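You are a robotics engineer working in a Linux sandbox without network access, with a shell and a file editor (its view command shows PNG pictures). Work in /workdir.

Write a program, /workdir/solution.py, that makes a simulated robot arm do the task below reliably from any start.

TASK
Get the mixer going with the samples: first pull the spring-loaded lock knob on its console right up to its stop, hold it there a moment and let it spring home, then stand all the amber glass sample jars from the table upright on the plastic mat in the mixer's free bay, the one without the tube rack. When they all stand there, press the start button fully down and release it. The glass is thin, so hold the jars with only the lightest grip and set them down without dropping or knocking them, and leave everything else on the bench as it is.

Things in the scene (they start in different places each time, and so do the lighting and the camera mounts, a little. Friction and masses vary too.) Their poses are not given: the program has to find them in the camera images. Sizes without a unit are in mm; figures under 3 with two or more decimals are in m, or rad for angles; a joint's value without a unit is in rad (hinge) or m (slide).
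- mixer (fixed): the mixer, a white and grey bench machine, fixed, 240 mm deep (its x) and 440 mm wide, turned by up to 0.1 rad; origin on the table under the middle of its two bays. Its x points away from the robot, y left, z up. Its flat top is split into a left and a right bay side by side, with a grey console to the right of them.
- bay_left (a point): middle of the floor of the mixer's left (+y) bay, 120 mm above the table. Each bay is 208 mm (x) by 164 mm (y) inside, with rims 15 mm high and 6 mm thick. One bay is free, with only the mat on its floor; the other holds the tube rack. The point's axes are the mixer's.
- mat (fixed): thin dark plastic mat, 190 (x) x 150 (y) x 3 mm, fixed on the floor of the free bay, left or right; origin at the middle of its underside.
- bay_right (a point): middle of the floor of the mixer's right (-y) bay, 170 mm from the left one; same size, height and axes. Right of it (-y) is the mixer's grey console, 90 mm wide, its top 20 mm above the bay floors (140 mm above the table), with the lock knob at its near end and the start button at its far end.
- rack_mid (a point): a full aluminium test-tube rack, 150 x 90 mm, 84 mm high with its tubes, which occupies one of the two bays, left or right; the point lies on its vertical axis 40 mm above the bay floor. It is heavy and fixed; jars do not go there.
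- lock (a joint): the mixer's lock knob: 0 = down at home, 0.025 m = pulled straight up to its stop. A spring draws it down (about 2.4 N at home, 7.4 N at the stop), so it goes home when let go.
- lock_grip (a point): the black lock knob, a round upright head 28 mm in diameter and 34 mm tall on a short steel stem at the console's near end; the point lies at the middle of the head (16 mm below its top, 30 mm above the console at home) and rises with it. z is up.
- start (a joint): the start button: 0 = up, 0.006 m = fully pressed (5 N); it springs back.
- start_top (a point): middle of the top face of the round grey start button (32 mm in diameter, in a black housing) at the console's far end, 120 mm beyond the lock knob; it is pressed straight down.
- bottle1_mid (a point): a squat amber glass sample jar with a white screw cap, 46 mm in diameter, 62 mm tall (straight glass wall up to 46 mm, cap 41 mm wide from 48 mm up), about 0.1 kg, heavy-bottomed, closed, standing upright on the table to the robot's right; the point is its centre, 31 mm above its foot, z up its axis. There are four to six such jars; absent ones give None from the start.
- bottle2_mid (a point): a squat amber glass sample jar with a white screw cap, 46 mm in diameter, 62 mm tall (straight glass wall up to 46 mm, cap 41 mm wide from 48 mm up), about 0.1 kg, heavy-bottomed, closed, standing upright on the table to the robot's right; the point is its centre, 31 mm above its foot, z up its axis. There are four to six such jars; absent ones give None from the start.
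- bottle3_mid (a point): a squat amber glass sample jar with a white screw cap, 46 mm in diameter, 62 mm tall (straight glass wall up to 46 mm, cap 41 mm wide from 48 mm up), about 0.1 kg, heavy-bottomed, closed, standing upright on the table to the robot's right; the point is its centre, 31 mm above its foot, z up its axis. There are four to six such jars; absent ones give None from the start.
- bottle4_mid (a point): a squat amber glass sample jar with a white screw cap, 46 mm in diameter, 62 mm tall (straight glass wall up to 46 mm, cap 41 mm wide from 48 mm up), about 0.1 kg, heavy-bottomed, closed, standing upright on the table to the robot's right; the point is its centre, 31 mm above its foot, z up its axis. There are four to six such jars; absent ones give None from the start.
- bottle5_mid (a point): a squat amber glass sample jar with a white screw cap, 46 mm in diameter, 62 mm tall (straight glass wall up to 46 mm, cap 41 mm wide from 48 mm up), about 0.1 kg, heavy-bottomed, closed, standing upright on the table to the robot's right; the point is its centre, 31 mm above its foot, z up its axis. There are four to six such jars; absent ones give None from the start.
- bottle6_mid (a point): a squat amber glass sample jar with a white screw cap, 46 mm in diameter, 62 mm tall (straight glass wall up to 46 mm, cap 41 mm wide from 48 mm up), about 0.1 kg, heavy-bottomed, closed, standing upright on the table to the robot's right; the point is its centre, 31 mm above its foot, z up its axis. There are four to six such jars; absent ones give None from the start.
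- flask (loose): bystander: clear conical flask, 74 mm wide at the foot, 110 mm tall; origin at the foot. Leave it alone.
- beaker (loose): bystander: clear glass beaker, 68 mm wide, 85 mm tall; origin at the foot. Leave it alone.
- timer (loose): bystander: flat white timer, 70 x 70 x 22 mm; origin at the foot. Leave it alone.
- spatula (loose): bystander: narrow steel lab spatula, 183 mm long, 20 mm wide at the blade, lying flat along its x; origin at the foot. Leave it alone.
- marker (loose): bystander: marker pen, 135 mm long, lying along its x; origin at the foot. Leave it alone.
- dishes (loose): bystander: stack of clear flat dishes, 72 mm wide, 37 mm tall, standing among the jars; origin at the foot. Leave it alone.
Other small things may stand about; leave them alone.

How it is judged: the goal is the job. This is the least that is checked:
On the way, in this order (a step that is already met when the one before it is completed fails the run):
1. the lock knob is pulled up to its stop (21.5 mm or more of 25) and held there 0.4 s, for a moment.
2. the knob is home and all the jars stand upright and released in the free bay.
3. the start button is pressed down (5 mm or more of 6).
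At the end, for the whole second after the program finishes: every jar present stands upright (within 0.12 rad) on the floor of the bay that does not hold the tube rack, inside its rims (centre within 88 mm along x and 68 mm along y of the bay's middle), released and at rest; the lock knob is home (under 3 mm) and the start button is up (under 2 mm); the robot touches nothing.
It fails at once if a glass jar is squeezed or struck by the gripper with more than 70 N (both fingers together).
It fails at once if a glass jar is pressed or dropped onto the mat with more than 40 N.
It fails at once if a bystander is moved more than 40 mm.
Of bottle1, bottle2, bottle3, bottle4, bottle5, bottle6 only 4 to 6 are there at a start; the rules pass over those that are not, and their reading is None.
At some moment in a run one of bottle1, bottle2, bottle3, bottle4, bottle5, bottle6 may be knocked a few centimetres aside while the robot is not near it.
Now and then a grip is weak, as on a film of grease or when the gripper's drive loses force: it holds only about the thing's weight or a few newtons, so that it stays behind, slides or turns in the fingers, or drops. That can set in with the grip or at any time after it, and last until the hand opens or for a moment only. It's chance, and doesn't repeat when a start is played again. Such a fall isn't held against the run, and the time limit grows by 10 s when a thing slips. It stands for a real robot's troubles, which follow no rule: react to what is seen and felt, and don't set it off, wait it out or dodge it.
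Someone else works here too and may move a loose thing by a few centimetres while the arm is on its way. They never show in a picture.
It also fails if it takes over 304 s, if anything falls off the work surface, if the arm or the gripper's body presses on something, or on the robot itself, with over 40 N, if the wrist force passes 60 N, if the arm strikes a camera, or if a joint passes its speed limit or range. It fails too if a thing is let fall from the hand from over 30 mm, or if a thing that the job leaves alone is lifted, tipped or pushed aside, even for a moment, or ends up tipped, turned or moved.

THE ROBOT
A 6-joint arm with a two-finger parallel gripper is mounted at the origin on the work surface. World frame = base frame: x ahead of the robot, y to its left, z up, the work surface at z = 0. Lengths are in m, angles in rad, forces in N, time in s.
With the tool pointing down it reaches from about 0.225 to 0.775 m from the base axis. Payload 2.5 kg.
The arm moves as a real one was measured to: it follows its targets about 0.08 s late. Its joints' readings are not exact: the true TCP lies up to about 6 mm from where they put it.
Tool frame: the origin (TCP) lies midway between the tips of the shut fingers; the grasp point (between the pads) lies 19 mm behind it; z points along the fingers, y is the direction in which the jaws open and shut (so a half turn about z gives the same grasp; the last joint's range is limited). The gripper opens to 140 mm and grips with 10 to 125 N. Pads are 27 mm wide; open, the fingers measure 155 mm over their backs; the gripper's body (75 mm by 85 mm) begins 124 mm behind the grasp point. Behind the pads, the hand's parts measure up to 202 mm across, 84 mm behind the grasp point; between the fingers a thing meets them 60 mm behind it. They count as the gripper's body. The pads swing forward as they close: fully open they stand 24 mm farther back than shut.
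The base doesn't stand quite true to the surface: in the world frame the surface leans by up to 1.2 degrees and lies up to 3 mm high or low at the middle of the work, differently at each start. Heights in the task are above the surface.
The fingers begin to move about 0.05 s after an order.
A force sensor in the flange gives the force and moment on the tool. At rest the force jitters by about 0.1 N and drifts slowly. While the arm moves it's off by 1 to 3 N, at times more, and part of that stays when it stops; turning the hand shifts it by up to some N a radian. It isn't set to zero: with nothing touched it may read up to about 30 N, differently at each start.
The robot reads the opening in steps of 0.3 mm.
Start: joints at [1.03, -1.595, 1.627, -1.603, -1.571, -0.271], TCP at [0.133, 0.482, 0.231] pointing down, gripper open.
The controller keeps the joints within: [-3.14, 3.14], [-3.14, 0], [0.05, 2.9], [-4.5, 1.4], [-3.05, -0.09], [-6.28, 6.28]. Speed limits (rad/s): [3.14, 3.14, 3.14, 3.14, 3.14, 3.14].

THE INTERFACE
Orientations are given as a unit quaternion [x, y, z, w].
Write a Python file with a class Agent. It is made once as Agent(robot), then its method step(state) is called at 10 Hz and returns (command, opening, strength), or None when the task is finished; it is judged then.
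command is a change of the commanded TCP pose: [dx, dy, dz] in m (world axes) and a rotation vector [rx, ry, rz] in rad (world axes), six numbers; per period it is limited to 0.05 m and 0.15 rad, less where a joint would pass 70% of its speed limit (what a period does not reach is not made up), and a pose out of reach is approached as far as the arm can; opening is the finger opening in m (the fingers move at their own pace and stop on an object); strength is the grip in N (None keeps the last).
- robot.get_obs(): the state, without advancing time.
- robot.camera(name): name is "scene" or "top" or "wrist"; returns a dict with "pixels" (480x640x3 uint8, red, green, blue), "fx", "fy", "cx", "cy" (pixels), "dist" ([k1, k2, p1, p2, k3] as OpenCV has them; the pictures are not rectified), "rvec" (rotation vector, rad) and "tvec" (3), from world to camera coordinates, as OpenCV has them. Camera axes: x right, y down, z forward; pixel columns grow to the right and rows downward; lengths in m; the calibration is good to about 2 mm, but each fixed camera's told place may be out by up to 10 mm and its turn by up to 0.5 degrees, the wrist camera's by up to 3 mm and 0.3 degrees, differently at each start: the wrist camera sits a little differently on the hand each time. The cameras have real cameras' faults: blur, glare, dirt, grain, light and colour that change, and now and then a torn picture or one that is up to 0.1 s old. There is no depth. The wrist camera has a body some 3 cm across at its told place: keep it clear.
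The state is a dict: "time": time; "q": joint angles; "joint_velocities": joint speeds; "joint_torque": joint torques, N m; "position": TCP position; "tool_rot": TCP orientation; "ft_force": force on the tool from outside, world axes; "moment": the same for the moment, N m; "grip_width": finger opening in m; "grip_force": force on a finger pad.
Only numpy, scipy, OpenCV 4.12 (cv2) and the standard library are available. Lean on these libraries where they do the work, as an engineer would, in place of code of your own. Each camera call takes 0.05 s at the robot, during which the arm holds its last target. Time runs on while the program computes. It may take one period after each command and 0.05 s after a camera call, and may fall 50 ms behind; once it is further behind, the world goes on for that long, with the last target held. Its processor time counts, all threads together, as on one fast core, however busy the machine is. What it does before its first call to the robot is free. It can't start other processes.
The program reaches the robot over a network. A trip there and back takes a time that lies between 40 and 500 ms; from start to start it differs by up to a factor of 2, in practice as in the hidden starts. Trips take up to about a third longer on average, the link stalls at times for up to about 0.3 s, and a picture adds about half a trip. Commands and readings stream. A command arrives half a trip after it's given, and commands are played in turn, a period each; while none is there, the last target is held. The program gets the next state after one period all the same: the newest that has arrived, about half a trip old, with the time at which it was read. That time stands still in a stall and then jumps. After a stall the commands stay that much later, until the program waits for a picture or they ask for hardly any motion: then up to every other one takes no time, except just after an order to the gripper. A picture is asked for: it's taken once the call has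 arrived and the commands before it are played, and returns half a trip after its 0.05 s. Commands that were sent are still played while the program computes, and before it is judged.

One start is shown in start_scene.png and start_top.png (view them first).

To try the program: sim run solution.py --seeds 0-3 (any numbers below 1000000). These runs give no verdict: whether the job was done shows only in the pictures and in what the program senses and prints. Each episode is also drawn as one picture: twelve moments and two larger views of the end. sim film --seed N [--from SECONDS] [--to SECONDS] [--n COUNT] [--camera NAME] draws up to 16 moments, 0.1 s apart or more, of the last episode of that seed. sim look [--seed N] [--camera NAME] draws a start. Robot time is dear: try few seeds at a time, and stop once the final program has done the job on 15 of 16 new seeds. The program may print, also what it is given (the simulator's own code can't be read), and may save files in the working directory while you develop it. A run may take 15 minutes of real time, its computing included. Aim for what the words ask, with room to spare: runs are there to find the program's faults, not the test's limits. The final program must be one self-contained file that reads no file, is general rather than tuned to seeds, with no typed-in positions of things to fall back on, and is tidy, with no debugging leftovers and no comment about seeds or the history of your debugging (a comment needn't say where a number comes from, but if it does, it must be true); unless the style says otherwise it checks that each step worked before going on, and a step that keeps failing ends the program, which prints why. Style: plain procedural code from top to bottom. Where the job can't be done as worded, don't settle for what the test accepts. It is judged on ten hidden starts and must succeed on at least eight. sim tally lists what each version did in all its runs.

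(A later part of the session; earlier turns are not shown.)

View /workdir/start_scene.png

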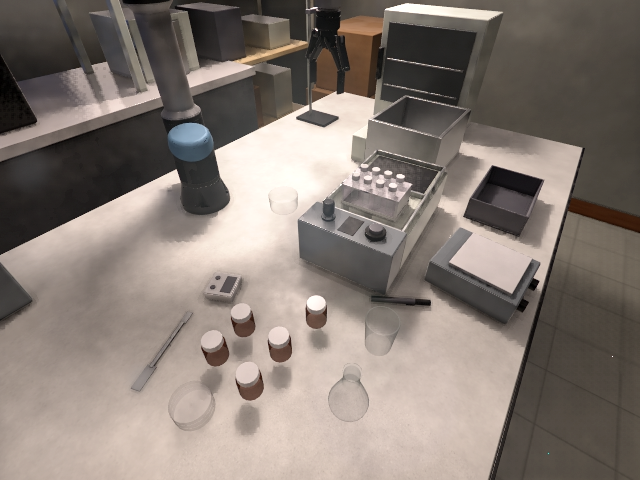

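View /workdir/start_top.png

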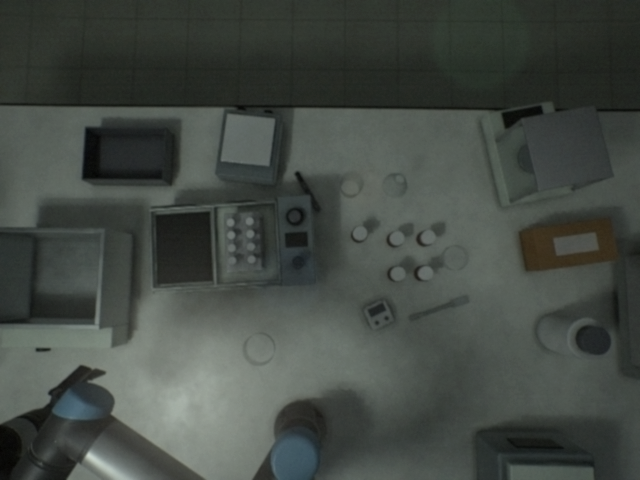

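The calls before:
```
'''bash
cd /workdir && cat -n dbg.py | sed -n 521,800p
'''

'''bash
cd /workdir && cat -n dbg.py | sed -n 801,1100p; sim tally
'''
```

```text
   521	def hand_rotation(yaw, tilt):
   522	    """Fingers down, the camera on the side that yaw points to, the hand leaning that way by tilt."""
   523	    return Rotation.from_euler("xyz", [np.pi, tilt, yaw])
   524	
   525	
   526	def advance(arm, shift=0.0, yaw=0.0, tilt=0.0):
   527	    """Move the arm's target and return the command that does so."""
   528	    before = arm.position, arm.rotation
   529	    arm.position, arm.yaw, arm.tilt = arm.position + shift, arm.yaw + yaw, arm.tilt + tilt
   530	    arm.rotation = hand_rotation(arm.yaw, arm.tilt)
   531	    return np.r_[arm.position - before[0], (arm.rotation * before[1].inv()).as_rotvec()]
   532	
   533	
   534	def wait(periods):
   535	    for _ in range(periods):
   536	        yield np.zeros(6)
   537	
   538	
   539	def settle(arm):
   540	    """Wait until the readings show the arm standing still at its target. Returns whether they do."""
   541	    for _ in range(14):
   542	        yield from wait(1)
   543	        if (np.linalg.norm(arm.state["position"] - arm.position) < 0.001
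   544	                and (Rotation.from_quat(arm.state["tool_rot"]) * arm.rotation.inv()).magnitude() < 0.01
   545	                and np.abs(arm.state["joint_velocities"]).max() < 0.006):
   546	            return True
   547	    return False
   548	
   549	
   550	def adopt_readings(arm):
   551	    """Take the pose that is read as the target, with the yaw counted on from the last one."""
   552	    arm.position, arm.rotation = np.array(arm.state["position"]), Rotation.from_quat(arm.state["tool_rot"])
   553	    _, arm.tilt, yaw = arm.rotation.as_euler("xyz")
   554	    arm.yaw += (yaw - arm.yaw + np.pi) % (2 * np.pi) - np.pi
   555	
   556	
   557	def glide(arm, goal, yaw=None, tilt=None, speed=0.3, go_on=lambda: True):
   558	    """Move in a straight line with smooth ends. Returns False if go_on() stopped it."""
   559	    shift = np.asarray(goal) - arm.position
   560	    turn = 0.0 if yaw is None else yaw - arm.yaw
   561	    lean = 0.0 if tilt is None else tilt - arm.tilt
   562	    distance = np.linalg.norm(shift)
   563	    duration = max(np.pi / 2 * max(distance / speed, abs(turn) / 1.3, abs(lean) / 0.7),
   564	                   2.0 * np.sqrt(distance), 0.7 * np.sqrt(abs(turn)), PERIOD)
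   565	    for share in np.diff(-np.cos(np.linspace(0, np.pi, int(np.ceil(duration / PERIOD)) + 1)) / 2):
   566	        if not go_on():
   567	            return False
   568	        yield advance(arm, shift * share, turn * share, lean * share)
   569	    return True
   570	
   571	
   572	def go(arm, goal, yaw=None, speed=0.3):
   573	    """Glide to a pose with the fingers down and stand still there, making up what the controller cut short."""
   574	    yaw = arm.yaw if yaw is None else yaw
   575	    for _ in range(TRIES):
   576	        yield from glide(arm, goal, yaw, 0.0, speed)
   577	        if (yield from settle(arm)):
   578	            return
   579	        print("DBG unsettled", arm.state["time"], arm.state["position"] - arm.position)
   580	        adopt_readings(arm)
   581	    raise Failure("the arm does not reach its target")
   582	
   583	
   584	def rise_to(arm, z):
   585	    if arm.position[2] < z:
   586	        yield from glide(arm, [*arm.position[:2], z])
   587	
   588	
   589	def look_from(arm, place, yaw):
   590	    """Go to a high place with the hand wide open and return the wrist view."""
   591	    yield from rise_to(arm, TRAVEL_Z)
   592	    arm.opening = WIDE_OPEN
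   593	    yield from go(arm, place, yaw, speed=0.4)
   594	    return take_view(arm, "wrist")
   595	
   596	
   597	def read_force(arm):
   598	    """The upward force reading at rest, to compare later ones with."""
   599	    yield from settle(arm)
   600	    first = arm.state["ft_force"][2]
   601	    yield from wait(1)
   602	    return (first + arm.state["ft_force"][2]) / 2
   603	
   604	
   605	def feel(arm, end_z, speed, zero, force, go_on=lambda: True):
   606	    """Creep up or down to end_z. Returns True if something resists with that force on the way.
   607	
   608	    The target never runs far ahead of the readings, so a slow link cannot drive the hand on.
   609	    """
   610	    sign = np.sign(end_z - arm.position[2])
   611	
   612	    def resisted():
   613	        return sign * (zero - arm.state["ft_force"][2]) > force
   614	
   615	    while sign * (end_z - arm.position[2]) > 1e-6:
   616	        if resisted():
   617	            yield from wait(2)
   618	            if resisted():
   619	                return True
   620	        if not go_on():
   621	            return False
   622	        lead = sign * (arm.position[2] - arm.state["position"][2])
   623	        step = min(speed * PERIOD, abs(end_z - arm.position[2])) if lead < 0.35 * speed + 0.001 else 0.0
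   624	        yield advance(arm, sign * step * UP)
   625	    yield from settle(arm)
   626	    return resisted()
   627	
   628	
   629	def set_fingers(arm, opening, speed=0.25):
   630	    """Lead the fingers to an opening and wait until they have reached it or hold something."""
   631	    while abs(opening - arm.opening) > 1e-6:
   632	        arm.opening += np.clip(opening - arm.opening, -speed * PERIOD, speed * PERIOD)
   633	        yield from wait(1)
   634	    for _ in range(12):
   635	        gap = arm.state["grip_width"] - opening
   636	        if abs(gap) < 0.001 or (gap > 0 and arm.state["grip_force"] > 0.7 * arm.strength):
   637	            return
   638	        yield from wait(1)
   639	
   640	
   641	# ---------------------------------------------------------------- the mixer's controls
   642	
   643	def find_mixer(arm, rough):
   644	    """Look at the mixer from three places and return its exact pose."""
   645	    yield from rise_to(arm, 0.3)
   646	    for attempt in range(TRIES):
   647	        views = []
   648	        for x, y, z in ((-0.06, rough.side * 0.04 - 0.06, 0.42), (-0.04, -0.12, 0.33), (-0.05, CONSOLE_Y, 0.28)):
   649	            views.append((yield from look_from(arm, to_world(rough, [x - 0.01 * attempt, y, z]), rough.yaw)))
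   650	        mixer = measure_mixer(views, rough.side)
   651	        if mixer:
   652	            return mixer
   653	    raise Failure("the wrist camera's views of the mixer do not agree")
   654	
   655	
   656	def hold_at_stop(arm, zero):
   657	    """Keep the knob pulled against its stop for a second; False if the pull is lost."""
   658	    for _ in range(10):
   659	        pull = zero - arm.state["ft_force"][2]
   660	        if pull < 9.0:
   661	            return False
   662	        yield advance(arm, (0.0001 if pull < 12.0 else 0.0) * UP)
   663	    return True
   664	
   665	
   666	def pull_knob(arm, mixer):
   667	    """Pull the lock knob to its stop, hold it there and let it spring home."""
   668	    top = to_world(mixer, KNOB_TOP)
   669	    above, grip = top + 0.04 * UP, top - 0.024 * UP
   670	    arm.opening, arm.strength = PICK_OPENING, KNOB_GRIP
   671	    yield from go(arm, above, mixer.yaw)
   672	    for _ in range(TRIES):
   673	        at_home = take_view(arm, "wrist")
   674	        yield from glide(arm, grip, speed=0.1)
   675	        zero = yield from read_force(arm)
   676	        yield from set_fingers(arm, 0.038)
   677	        yield from set_fingers(arm, 0.018, speed=0.04)
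   678	        held = False
   679	        if abs(arm.state["grip_width"] - 0.028) < 0.004:
   680	            yield from glide(arm, grip + (KNOB_TRAVEL - 0.002) * UP, speed=0.04)
   681	            stopped = yield from feel(arm, grip[2] + KNOB_TRAVEL + 0.008, 0.003, zero, 12.0)
   682	            print("DBG knob", stopped, arm.state["position"][2] - grip[2], arm.state["ft_force"][2] - zero)
   683	            if stopped and arm.state["position"][2] - grip[2] > KNOB_TRAVEL - 0.002:
   684	                held = yield from hold_at_stop(arm, zero)
   685	        yield from set_fingers(arm, PICK_OPENING)
   686	        yield from go(arm, above)
   687	        if held and any(looks_unmoved(at_home, take_view(arm, "wrist"), top, 0.014) for _ in range(3)):
   688	            return
   689	        print("The lock knob slipped or was not seen to go home.")
   690	    raise Failure("the lock knob could not be held at its stop and let go home")
   691	
   692	
   693	def press_start(arm, mixer):
   694	    """Press the start button to its stop with the shut fingertips and let it come up."""
   695	    top = to_world(mixer, BUTTON_TOP)
   696	    lookout = to_world(mixer, BUTTON_TOP + [-0.04, 0, 0.08])
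   697	    lowest = top[2] - BUTTON_TRAVEL - 0.008
   698	    arm.opening = 0.001
   699	    yield from go(arm, lookout, mixer.yaw)
   700	    for _ in range(TRIES):
   701	        released = take_view(arm, "wrist")
   702	        yield from glide(arm, top + 0.05 * UP)
   703	        yield from glide(arm, top + 0.013 * UP, speed=0.1)
   704	        zero = yield from read_force(arm)
   705	        yield from feel(arm, lowest, 0.004, zero, 9.0, go_on=lambda: arm.state["grip_force"] < 0.3)
   706	        touched_at = arm.state["position"][2]
   707	        stopped = yield from feel(arm, lowest, 0.003, zero, 9.0)
   708	        yield from wait(3)
   709	        travel = touched_at - arm.state["position"][2]
   710	        print("DBG button", stopped, travel, touched_at - top[2])
   711	        yield from glide(arm, top + 0.05 * UP, speed=0.1)
   712	        yield from go(arm, lookout)
   713	        if (stopped and travel > BUTTON_TRAVEL - 0.001
   714	                and any(looks_unmoved(released, take_view(arm, "wrist"), top, 0.016) for _ in range(3))):
   715	            return
   716	        print("The start button did not go fully down or was not seen to come up.")
   717	    raise Failure("the start button could not be pressed fully and released")
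   718	
   719	
   720	# ---------------------------------------------------------------- taking stock
   721	
   722	def find_jar_field(arm, bench):
   723	    """The middle of the group of jars, roughly, from the scene camera."""
   724	    found = []
   725	    for _ in range(2 * TRIES):
   726	        found = distinct(found + [jar for jar in search_standing(take_view(arm, "scene"), table_bases(bench)) if jar.score > 0.72])
   727	        if len(found) >= 4:
   728	            break
   729	    if not found:
   730	        raise Failure("the scene camera shows no jars")
   731	    print("DBG scene", [(round(j.score, 2), j.middle[:2].round(3).tolist()) for j in found])
   732	    places = np.array([jar.middle[:2] for jar in found])
   733	    return (places.min(axis=0) + places.max(axis=0)) / 2
   734	
   735	
   736	def survey_table(arm, bench):
   737	    """Look at the jars' part of the table from four sides. Returns the views and the jars standing there."""
   738	    views = []
   739	    for offset in ((-0.02, 0.12), (-0.02, -0.12), (0.09, -0.08), (0.09, 0.08)):
   740	        views.append((yield from look_from(arm, [*(bench.field + offset), 0.33], 0.0)))
   741	    bases = table_bases(bench)
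   742	    per_view = [search_standing(view, bases) for view in views]
   743	    sights = sum(per_view, [])
   744	    print("DBG wrist", [(j.middle[:2].round(3).tolist(), [round(o.score, 2) for o in sights if apart(j.middle, o.middle) < .04]) for j in distinct(sights)])
   745	    jars = [jar for jar in distinct(sights)
   746	            if jar.score > 0.82 or sum(apart(jar.middle, other.middle) < 0.015 for other in sights) > 1]
   747	    # A jar that is moved meanwhile shows up in two places, so one view gives the count and later sightings win.
   748	    seen_in = [[any(apart(seen.middle, jar.middle) < 0.015 for seen in found) for found in per_view[::-1]] for jar in jars]
   749	    count = max(map(sum, zip(*seen_in)), default=0)
   750	    bench.count = max(bench.count, count)
   751	    return views, [jars[k] for k in sorted(range(len(jars)), key=seen_in.__getitem__, reverse=True)[:count]]
   752	
   753	
   754	def take_stock(arm, bench):
   755	    """Sort the standing jars into those seated on a slot and the loose ones. Returns the views."""
   756	    mixer = bench.mixer
   757	    views, bench.loose = yield from survey_table(arm, bench)
   758	    for offset in ([-0.03, -0.03, 0.27], [0.0, 0.02, 0.27]):
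   759	        views.append((yield from look_from(arm, to_world(mixer, mixer.mat + offset), mixer.yaw)))
   760	    bench.seated = distinct(jar for view in views[-2:] for jar in search_bay(view, mixer))
   761	    for jar in list(bench.seated):
   762	        off_slot = np.linalg.norm(SLOTS - on_mat(mixer, jar.base), axis=1).min() > 0.012
   763	        if off_slot and best_grasp(bench, jar)[0] > 0.002:
   764	            bench.seated = without(bench.seated, jar)
   765	            bench.loose.append(jar)
   766	    return views
   767	
   768	
   769	def without(jars, jar):
   770	    return [other for other in jars if other is not jar]
   771	
   772	
   773	def find_stray(arm, bench, views):
   774	    """A jar that has fallen over or landed where none is expected, confirmed from close above."""
   775	    mixer = bench.mixer
   776	    views = views + [take_view(arm, "scene")]
   777	    lookouts = [(0.0, -0.2), (-0.16, -0.2), (-0.16, 0.1), (0.0, 0.1), (0.06, 0.06), (0.12, -0.25), (-0.2, -0.45), (-0.1, -0.7)]
   778	    while True:
   779	        for rough in distinct(jar for view in views for jar in search_amber(view, bench))[:3]:
   780	            place = [*(rough.base - 0.03 * level(0.0))[:2], max(TRAVEL_Z, rough.base[2] + 0.14)]
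   781	            view = yield from look_from(arm, place, 0.0)
   782	            jar = identify_jar(view, surface_at(bench, rough.base), 0.04)
   783	            print("DBG stray", rough.score, jar.score, jar.middle, jar.axis)
   784	            if jar.score > SURE and all(apart(jar.middle, other.middle) > 0.04 for other in bench.loose + bench.seated):
   785	                ends = [jar, end_for_end(view, jar)] if jar.lying else [jar]
   786	                print("DBG ends", [(e.axis, e.score, cap_evidence(view, e)) for e in ends])
   787	                return max(ends, key=lambda end: cap_evidence(view, end))
   788	        if not lookouts:
   789	            raise Failure("a jar is missing and cannot be found")
   790	        views = [(yield from look_from(arm, to_world(mixer, [*lookouts.pop(0), 0.34]), mixer.yaw))]
   791	
   792	
   793	# ---------------------------------------------------------------- handling a jar
   794	
   795	def finger_room(place, yaw, opening, discs):
   796	    """Gap between the fingers, open around a place, and the nearest of the discs (x, y, radius)."""
   797	    discs = np.asarray(discs)
   798	    offsets = np.abs((discs[:, :2] - place[:2]) @ Rotation.from_euler("z", yaw).as_matrix()[:2, :2])
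   799	    outside = np.maximum(offsets - [PAD_HALF_WIDTH, opening / 2 + FINGER_THICKNESS], 0)
   800	    return np.min(np.linalg.norm(outside, axis=1) - discs[:, 2])
```

```text
   801	
   802	
   803	def best_grasp(bench, jar):
   804	    """(room, yaw) of the grasp that keeps the open fingers farthest from the jar's neighbours."""
   805	    mixer = bench.mixer
   806	    others = [other for other in bench.loose + bench.seated + bench.fallen + bench.nearby
   807	              if apart(other.middle, jar.middle) > 0.035]
   808	    discs = [(*other.middle[:2], 0.038 if other.lying else JAR_RADIUS) for other in others]
   809	    discs += [(*place, BYSTANDER_RADIUS + 0.004) for place in bench.bystanders if apart(place, jar.base) > 0.045]
   810	    discs += [(*to_world(mixer, part)[:2], radius) for part, radius in ((KNOB_TOP, 0.017), (BUTTON_TOP, 0.024))]
   811	    if jar.base[2] < RACK_Z - 0.02:
   812	        discs += [(*to_world(mixer, [x, -mixer.side * BAY_Y, 0])[:2], 0.05) for x in (-0.04, 0.0, 0.04)]
   813	    walls = [(*to_world(mixer, point)[:2], 0.0) for point in dark_rectangle([0, -0.045, 0], (0.24, 0.44), 20)[:, :3]]
   814	    usual = mixer.yaw if on_mixer(jar.base) else -np.pi / 2
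   815	    if jar.lying:
   816	        yaws = [usual + (np.arctan2(-jar.axis[1], -jar.axis[0]) - usual + np.pi) % (2 * np.pi) - np.pi]
   817	    else:
   818	        yaws = usual + np.linspace(-np.pi / 2, np.pi / 2, 25)
   819	    options = []
   820	    for yaw in yaws:
   821	        room = finger_room(jar.middle, yaw, PICK_OPENING, discs)
   822	        if not on_mixer(jar.base):
   823	            room = min(room, finger_room(jar.middle, yaw, 0.14, walls))
   824	        options.append((min(room, 0.03) - 0.002 * abs(yaw - usual), room, yaw))
   825	    return max(options)[1:]
   826	
   827	
   828	def look_around(view, bench, jar):
   829	    """Note the jars standing around one, as any may have been moved. Returns that one as now seen."""
   830	    steps = (-0.05, 0.0, 0.05)
   831	    bench.nearby = search_standing(view, [surface_at(bench, jar.base + [x, y, 0]) for x in steps for y in steps])
   832	    unclaimed = [seen for seen in bench.nearby
   833	                 if all(apart(seen.base, other.base) > 0.015 for other in bench.loose + bench.seated)]
   834	    print("DBG around", [(round(j.score, 2), ((j.base - jar.base) * 1e3).round().tolist()) for j in bench.nearby])
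   835	    if jar.standing and unclaimed:
   836	        return min(unclaimed, key=lambda seen: apart(seen.base, jar.base))
   837	    return jar
   838	
   839	
   840	def aim(arm, bench, jar):
   841	    """Hover over a jar until it is seen right under the fingers. Returns it as seen, or None."""
   842	    for _ in range(2):
   843	        _, yaw = best_grasp(bench, jar)
   844	        lookout = jar.base + 0.16 * UP
   845	        if apart(arm.position, jar.base) > 0.04:
   846	            yield from rise_to(arm, TRAVEL_Z)
   847	            yield from glide(arm, [*lookout[:2], max(lookout[2], TRAVEL_Z)], yaw, speed=0.4)
   848	        yield from rise_to(arm, lookout[2] - 0.03)
   849	        arm.opening = WIDE_OPEN
   850	        yield from go(arm, lookout, yaw)
   851	        jar = look_around(take_view(arm, "wrist"), bench, jar)
   852	        arm.opening = PICK_OPENING
   853	        yield from glide(arm, jar.base + 0.13 * UP, best_grasp(bench, jar)[1])
   854	        # If dirt on the lens hides the jar, the next look is from a little aside.
   855	        asides = [[0, 0, 0], [-0.025, 0, 0], [-0.015, 0.025, 0], [-0.015, -0.025, 0]]
   856	        for _ in range(TRIES):
   857	            yield from go(arm, jar.base + 0.08 * UP + arm.rotation.apply(asides[0]))
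   858	            view = take_view(arm, "wrist")
   859	            seen = identify_jar(view, jar.base, 0.03)
   860	            if seen.lying and seen.axis @ jar.axis < -0.5:
   861	                seen = end_for_end(view, seen)
   862	            print("DBG hover %.1f %.2f" % (arm.state["time"], seen.score), ((seen.base - jar.base) * 1e3).round(1), seen.axis.round(2), np.round(best_grasp(bench, seen), 3))
   863	            if seen.score < 0.52:
   864	                asides.pop(0)
   865	                continue
   866	            shift, jar = apart(seen.base, jar.base), seen
   867	            if shift > 0.015:
   868	                break
   869	            if jar.lying and jar.axis @ level(arm.yaw) > -0.99:
   870	                yield from glide(arm, arm.position, best_grasp(bench, jar)[1])
   871	            elif shift < 0.005:
   872	                return jar
   873	    return None
   874	
   875	
   876	def holding(arm, width=2 * CAP_RADIUS):
   877	    """Whether the fingers are held apart by something at least about that wide."""
   878	    return arm.state["grip_width"] > width - 0.003
   879	
   880	
   881	def gripping_firmly(arm):
   882	    return holding(arm, 2 * JAR_RADIUS) and arm.state["grip_force"] > 0.7 * LIGHTEST_GRIP
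   883	
   884	
   885	def close_on_jar(arm, z, speed):
   886	    """Feel down to z and close lightly. Returns whether the grip is sound; if not, the hand opens."""
   887	    zero = yield from read_force(arm)
   888	    start_z, opening = arm.position[2], arm.opening
   889	    if not (yield from feel(arm, z, speed, zero, 6.0)):
   890	        arm.strength = LIGHTEST_GRIP
   891	        yield from set_fingers(arm, 0.034, speed=0.05)
   892	        arm.weakest_grip = arm.state["grip_force"]
   893	        if (yield from glide(arm, arm.position + 0.015 * UP, go_on=lambda: gripping_firmly(arm))):
   894	            return True
   895	        if holding(arm):
   896	            yield from feel(arm, z, 0.01, zero, 4.0, go_on=lambda: holding(arm))
   897	        yield from set_fingers(arm, opening, speed=0.06)
   898	    yield from rise_to(arm, start_z)
   899	    return False
   900	
   901	
   902	def pick(arm, bench, jar):
   903	    """Lift a jar with the lightest grip. Returns it as it was last seen, or None if it is not as expected."""
   904	    for _ in range(TRIES):
   905	        seen = yield from aim(arm, bench, jar)
   906	        if not seen or seen.standing != jar.standing:
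   907	            return None
   908	        jar = seen
   909	        room, _ = best_grasp(bench, jar)
   910	        bench.nearby = []
   911	        arm.opening, speed = (PICK_OPENING, 0.035) if room > 0.006 and not jar.lying else (NARROW_OPENING, 0.012)
   912	        yield from glide(arm, jar.base + 0.075 * UP)
   913	        if (yield from close_on_jar(arm, jar.base[2] + jar.tips, speed)):
   914	            return jar
   915	        print("The grip on a jar was blocked or weak; gripping again.")
   916	    raise Failure("a jar could not be gripped")
   917	
   918	
   919	def carry(arm, place, yaw, z):
   920	    """Take the held jar up to z and across to a place. Returns False if it is lost."""
   921	    for width, sag in ((2 * JAR_RADIUS, 0.0), (2 * CAP_RADIUS, CAP_SAG)):
   922	        def kept():
   923	            return holding(arm, width)
   924	
   925	        if ((yield from glide(arm, [*arm.position[:2], z + sag], speed=0.25, go_on=kept))
   926	                and (yield from glide(arm, [*place[:2], z + sag], yaw, go_on=kept))):
   927	            return True
   928	    return False
   929	
   930	
   931	def set_down(arm, z):
   932	    """Lower the held jar until it rests, with the fingertips at about z, and let go.
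   933	
   934	    Returns False if it is lost, or is stopped well above z and so is still in the hand.
   935	    """
   936	    def kept():
   937	        return holding(arm)
   938	
   939	    def sag():
   940	        return 0.0 if holding(arm, 2 * JAR_RADIUS) else CAP_SAG
   941	
   942	    yield from glide(arm, [*arm.position[:2], min(arm.position[2], z + sag() + 0.09)], speed=0.2, go_on=kept)
   943	    zero = yield from read_force(arm)
   944	    slide = 0.022 if arm.weakest_grip < 0.7 * LIGHTEST_GRIP else 0.0
   945	    touched = yield from feel(arm, min(arm.position[2], z + max(sag(), slide) + 0.013), 0.03, zero, 6.0, go_on=kept)
   946	    if not touched and kept():
   947	        zero = yield from read_force(arm)
   948	        touched = yield from feel(arm, z - 0.009, 0.005, zero, 2.5, go_on=kept)
   949	    print("DBG placed %.1f" % arm.state["time"], touched, round((arm.state["position"][2] - z) * 1e3, 1), arm.state["grip_width"], round(arm.state["ft_force"][2] - zero, 1))
   950	    if not kept() or arm.state["position"][2] > z + sag() + 0.028:
   951	        return False
   952	    yield from set_fingers(arm, NARROW_OPENING, speed=0.06)
   953	    return True
   954	
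   955	
   956	def deliver(arm, bench, jar, base, yaw):
   957	    """Set the held jar down on a base, or back where it was if base is None or is blocked.
   958	
   959	    Returns whether it got to the base.
   960	    """
   961	    goals = ([] if base is None else [(base, yaw)]) + [(jar.base, arm.yaw)]
   962	    for goal, goal_yaw in goals:
   963	        if not (yield from carry(arm, goal, goal_yaw, carry_height(bench) + jar.tips)):
   964	            break
   965	        if (yield from set_down(arm, goal[2] + jar.tips)):
   966	            yield from rise_to(arm, TRAVEL_Z)
   967	            return goal is base
   968	    if holding(arm):
   969	        raise Failure("there is nowhere to set the jar down")
   970	    print("A jar slipped out of the fingers.")
   971	    yield from rise_to(arm, TRAVEL_Z)
   972	    return False
   973	
   974	
   975	def carry_height(bench):
   976	    """Height for a carried jar's base: over the knob and the seated jars, and the rack if it is on the way."""
   977	    return bench.mixer.origin[2] + (RACK_Z if bench.mixer.side > 0 else KNOB_TOP[2]) + 0.025
   978	
   979	
   980	def free_slot(bench, taken):
   981	    """The first slot with room for a jar and the fingers among the taken places: (base, yaw)."""
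   982	    mixer = bench.mixer
   983	    for slot in SLOTS:
   984	        for nudge in (0.0, 0.005, -0.005):
   985	            base = to_world(mixer, mixer.mat + [slot[0] + nudge, slot[1], 0])
   986	            if not taken:
   987	                return base, mixer.yaw
   988	            discs = [(*place[:2], JAR_RADIUS) for place in taken]
   989	            if (min(apart(base, place) for place in taken) > 2 * JAR_RADIUS + 0.007
   990	                    and finger_room(base, mixer.yaw, NARROW_OPENING, discs) > 0.004):
   991	                return base, mixer.yaw
   992	    return None, None
   993	
   994	
   995	def check_seated(arm, bench):
   996	    """See from the top whether seated jars were knocked aside. Returns jars seen at new places."""
   997	    view = take_view(arm, "top")
   998	    view.grey -= bench.empty_top.grey       # leaves the caps, without the rims and the mat's glare
   999	    seen = [make_jar(jar.score, to_world(bench.mixer, to_mixer(bench.from_top, jar.middle)), UP)
  1000	            for jar in search_bay(view, bench.from_top) if jar.score > 0.72]
  1001	    stayed = [jar for jar in bench.seated if any(apart(jar.base, other.base) < 0.009 for other in seen)]
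  1002	    shifted = [jar for jar in seen if all(apart(jar.base, other.base) >= 0.009 for other in stayed)]
  1003	    if len(stayed) + len(shifted) == len(bench.seated):
  1004	        bench.seated = stayed + shifted
  1005	    return shifted
  1006	
  1007	
  1008	def load_next_jar(arm, bench):
  1009	    """Move one loose jar to a slot on the mat. Returns False if that did not go to plan."""
  1010	    mixer = bench.mixer
  1011	
  1012	    def priority(jar):
  1013	        return on_mixer(jar.base), min(best_grasp(bench, jar)[0], 0.015) + 0.01 * jar.base[1]
  1014	
  1015	    chosen = max(bench.loose, key=priority)
  1016	    bench.loose = without(bench.loose, chosen)
  1017	    jar = yield from pick(arm, bench, chosen)
  1018	    if not jar:
  1019	        return False
  1020	    bench.count = max(bench.count, len(bench.seated) + len(bench.fallen) + 1)
  1021	    yield from carry(arm, arm.position, arm.yaw, carry_height(bench) + jar.tips)
  1022	    shifted = check_seated(arm, bench) if holding(arm) and not on_mixer(jar.base) else []
  1023	    base, yaw = free_slot(bench, [other.base for other in bench.seated + bench.loose + shifted])
  1024	    if not (yield from deliver(arm, bench, jar, base, yaw)):
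  1025	        return False
  1026	    bench.seated.append(make_jar(1.0, base + JAR_MID * UP, UP))
  1027	    return True
  1028	
  1029	
  1030	def clearest_home(bench):
  1031	    """Of the places where the jars first stood, the one farthest from everything else."""
  1032	    things = bench.bystanders + [jar.base for jar in bench.loose + bench.fallen]
  1033	    return max(bench.homes, key=lambda home: min([apart(home, thing) for thing in things], default=0.0))
  1034	
  1035	
  1036	def clear_way(arm, bench, jar):
  1037	    """Take seated jars back to the table until the fingers fit around a fallen one beside them."""
  1038	    while on_mixer(jar.base) and bench.seated and best_grasp(bench, jar)[0] < -0.002:
  1039	        blocker = min(bench.seated, key=lambda other: finger_room(jar.middle, best_grasp(bench, jar)[1], PICK_OPENING,
  1040	                                                                  [(*other.base[:2], JAR_RADIUS)]))
  1041	        bench.seated = without(bench.seated, blocker)
  1042	        home = clearest_home(bench)
  1043	        bench.fallen.append(jar)
  1044	        blocker = yield from pick(arm, bench, blocker)
  1045	        bench.fallen.pop()
  1046	        if not (blocker and (yield from deliver(arm, bench, blocker, home, -np.pi / 2))):
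  1047	            return False
  1048	        bench.loose.append(make_jar(1.0, home + JAR_MID * UP, UP))
  1049	    return True
  1050	
  1051	
  1052	def quarter_turn(arm, jar):
  1053	    """Turn an upturned jar onto its side, or a lying one onto its foot. Returns it as it should now be.
  1054	
  1055	    The hand grips it leaning 45 degrees one way, swings over and sets it down leaning the other way.
  1056	    """
  1057	    yaw = arm.yaw if jar.lying else -np.pi / 2
  1058	    turn = Rotation.from_rotvec(np.pi / 2 * level(yaw + np.pi / 2))
  1059	    # The fingertips pass the jar's middle by so little that their lower corner stays off the table.
  1060	    past_middle = (0.012 * level(yaw) - 0.004 * UP) if jar.lying else (0.004 * level(yaw) - 0.006 * UP)
  1061	    tips = jar.middle + past_middle
  1062	    middle = jar.base + (JAR_MID if jar.lying else JAR_RADIUS) * UP
  1063	    yield from glide(arm, tips + 0.07 * UP, yaw, tilt=-np.pi / 4)
  1064	    if (yield from close_on_jar(arm, tips[2], 0.02)):
  1065	        yield from glide(arm, middle + turn.apply(past_middle) + 0.035 * UP)
  1066	        yield from glide(arm, arm.position, tilt=np.pi / 4)
  1067	        if not (yield from set_down(arm, middle[2] + turn.apply(past_middle)[2])) and holding(arm):
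  1068	            raise Failure("there is nowhere to set the jar down")
  1069	        jar = make_jar(1.0, middle, turn.apply(jar.axis))
  1070	    yield from rise_to(arm, tips[2] + 0.09)
  1071	    yield from glide(arm, arm.position, tilt=0.0)
  1072	    return jar
  1073	
  1074	
  1075	def rescue(arm, bench, jar):
  1076	    """Make a stray jar a loose one. A fallen one is stood up at a clear place once the others are loaded."""
  1077	    if jar.standing:
  1078	        bench.loose.append(jar)
  1079	        return
  1080	    if not (yield from clear_way(arm, bench, jar)):
  1081	        return
  1082	    home = clearest_home(bench)
  1083	    in_place = apart(jar.base, home) < 0.02 and not (jar.lying and jar.axis[1] < 0.9)
  1084	    if on_mixer(jar.base) or not (bench.loose or in_place):
  1085	        jar = yield from pick(arm, bench, jar)
  1086	        if not (jar and (yield from deliver(arm, bench, jar, home, -np.pi / 2))):
  1087	            return
  1088	        jar = make_jar(1.0, home + jar.middle - jar.base, level(np.pi / 2) if jar.lying else jar.axis)
  1089	    if bench.loose:
  1090	        bench.fallen.append(jar)
  1091	        return
  1092	    for _ in range(TRIES + 1):
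  1093	        jar = yield from aim(arm, bench, jar)
  1094	        if not jar:
  1095	            return
  1096	        if jar.standing:
  1097	            bench.loose.append(jar)
  1098	            return
  1099	        jar = yield from quarter_turn(arm, jar)
  1100	
versions 1-1: 2 runs
version 2, p1.py: 6 runs, on seeds 1-6; peak wrist force 3 N, highest fall 0 mm, largest shift of a thing to be left alone 0 mm
version 3, dev.py: 2 runs, on seeds 4-5; peak wrist force 20 N, highest fall 0 mm, largest shift of a thing to be left alone 0 mm
version 4, dev.py: 3 runs, on seeds 5-7; peak wrist force 28 N, highest fall 0 mm, largest shift of a thing to be left alone 0 mm
version 5, dev.py: 1 runs, on seeds 8; peak wrist force 26 N, highest fall 189 mm, largest shift of a thing to be left alone 0 mm
version 6, dev.py: 1 runs, on seeds 8; peak wrist force 26 N, highest fall 190 mm, largest shift of a thing to be left alone 0 mm
version 7, dev.py: 2 runs, on seeds 8-9; peak wrist force 26 N, highest fall 159 mm, largest shift of a thing to be left alone 0 mm
version 8, dev2.py: 1 runs, on seeds 10; peak wrist force 17 N, highest fall 54 mm, largest shift of a thing to be left alone 0 mm
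version 9, dev.py: 1 runs, on seeds 8; peak wrist force 26 N, highest fall 190 mm, largest shift of a thing to be left alone 0 mm
version 10, dev.py: 3 runs, on seeds 4-6; peak wrist force 10 N, highest fall 2 mm, largest shift of a thing to be left alone 0 mm
version 11, dev2.py: 2 runs, on seeds 101-102; peak wrist force 24 N, highest fall 62 mm, largest shift of a thing to be left alone 0 mm
version 12, dev.py: 4 runs, on seeds 105-106,132-133; peak wrist force 20 N, highest fall 0 mm, largest shift of a thing to be left alone 0 mm
version 13, dev2.py: 2 runs, on seeds 101,104; peak wrist force 24 N, highest fall 53 mm, largest shift of a thing to be left alone 0 mm
The program as it stands hasn't run.
```

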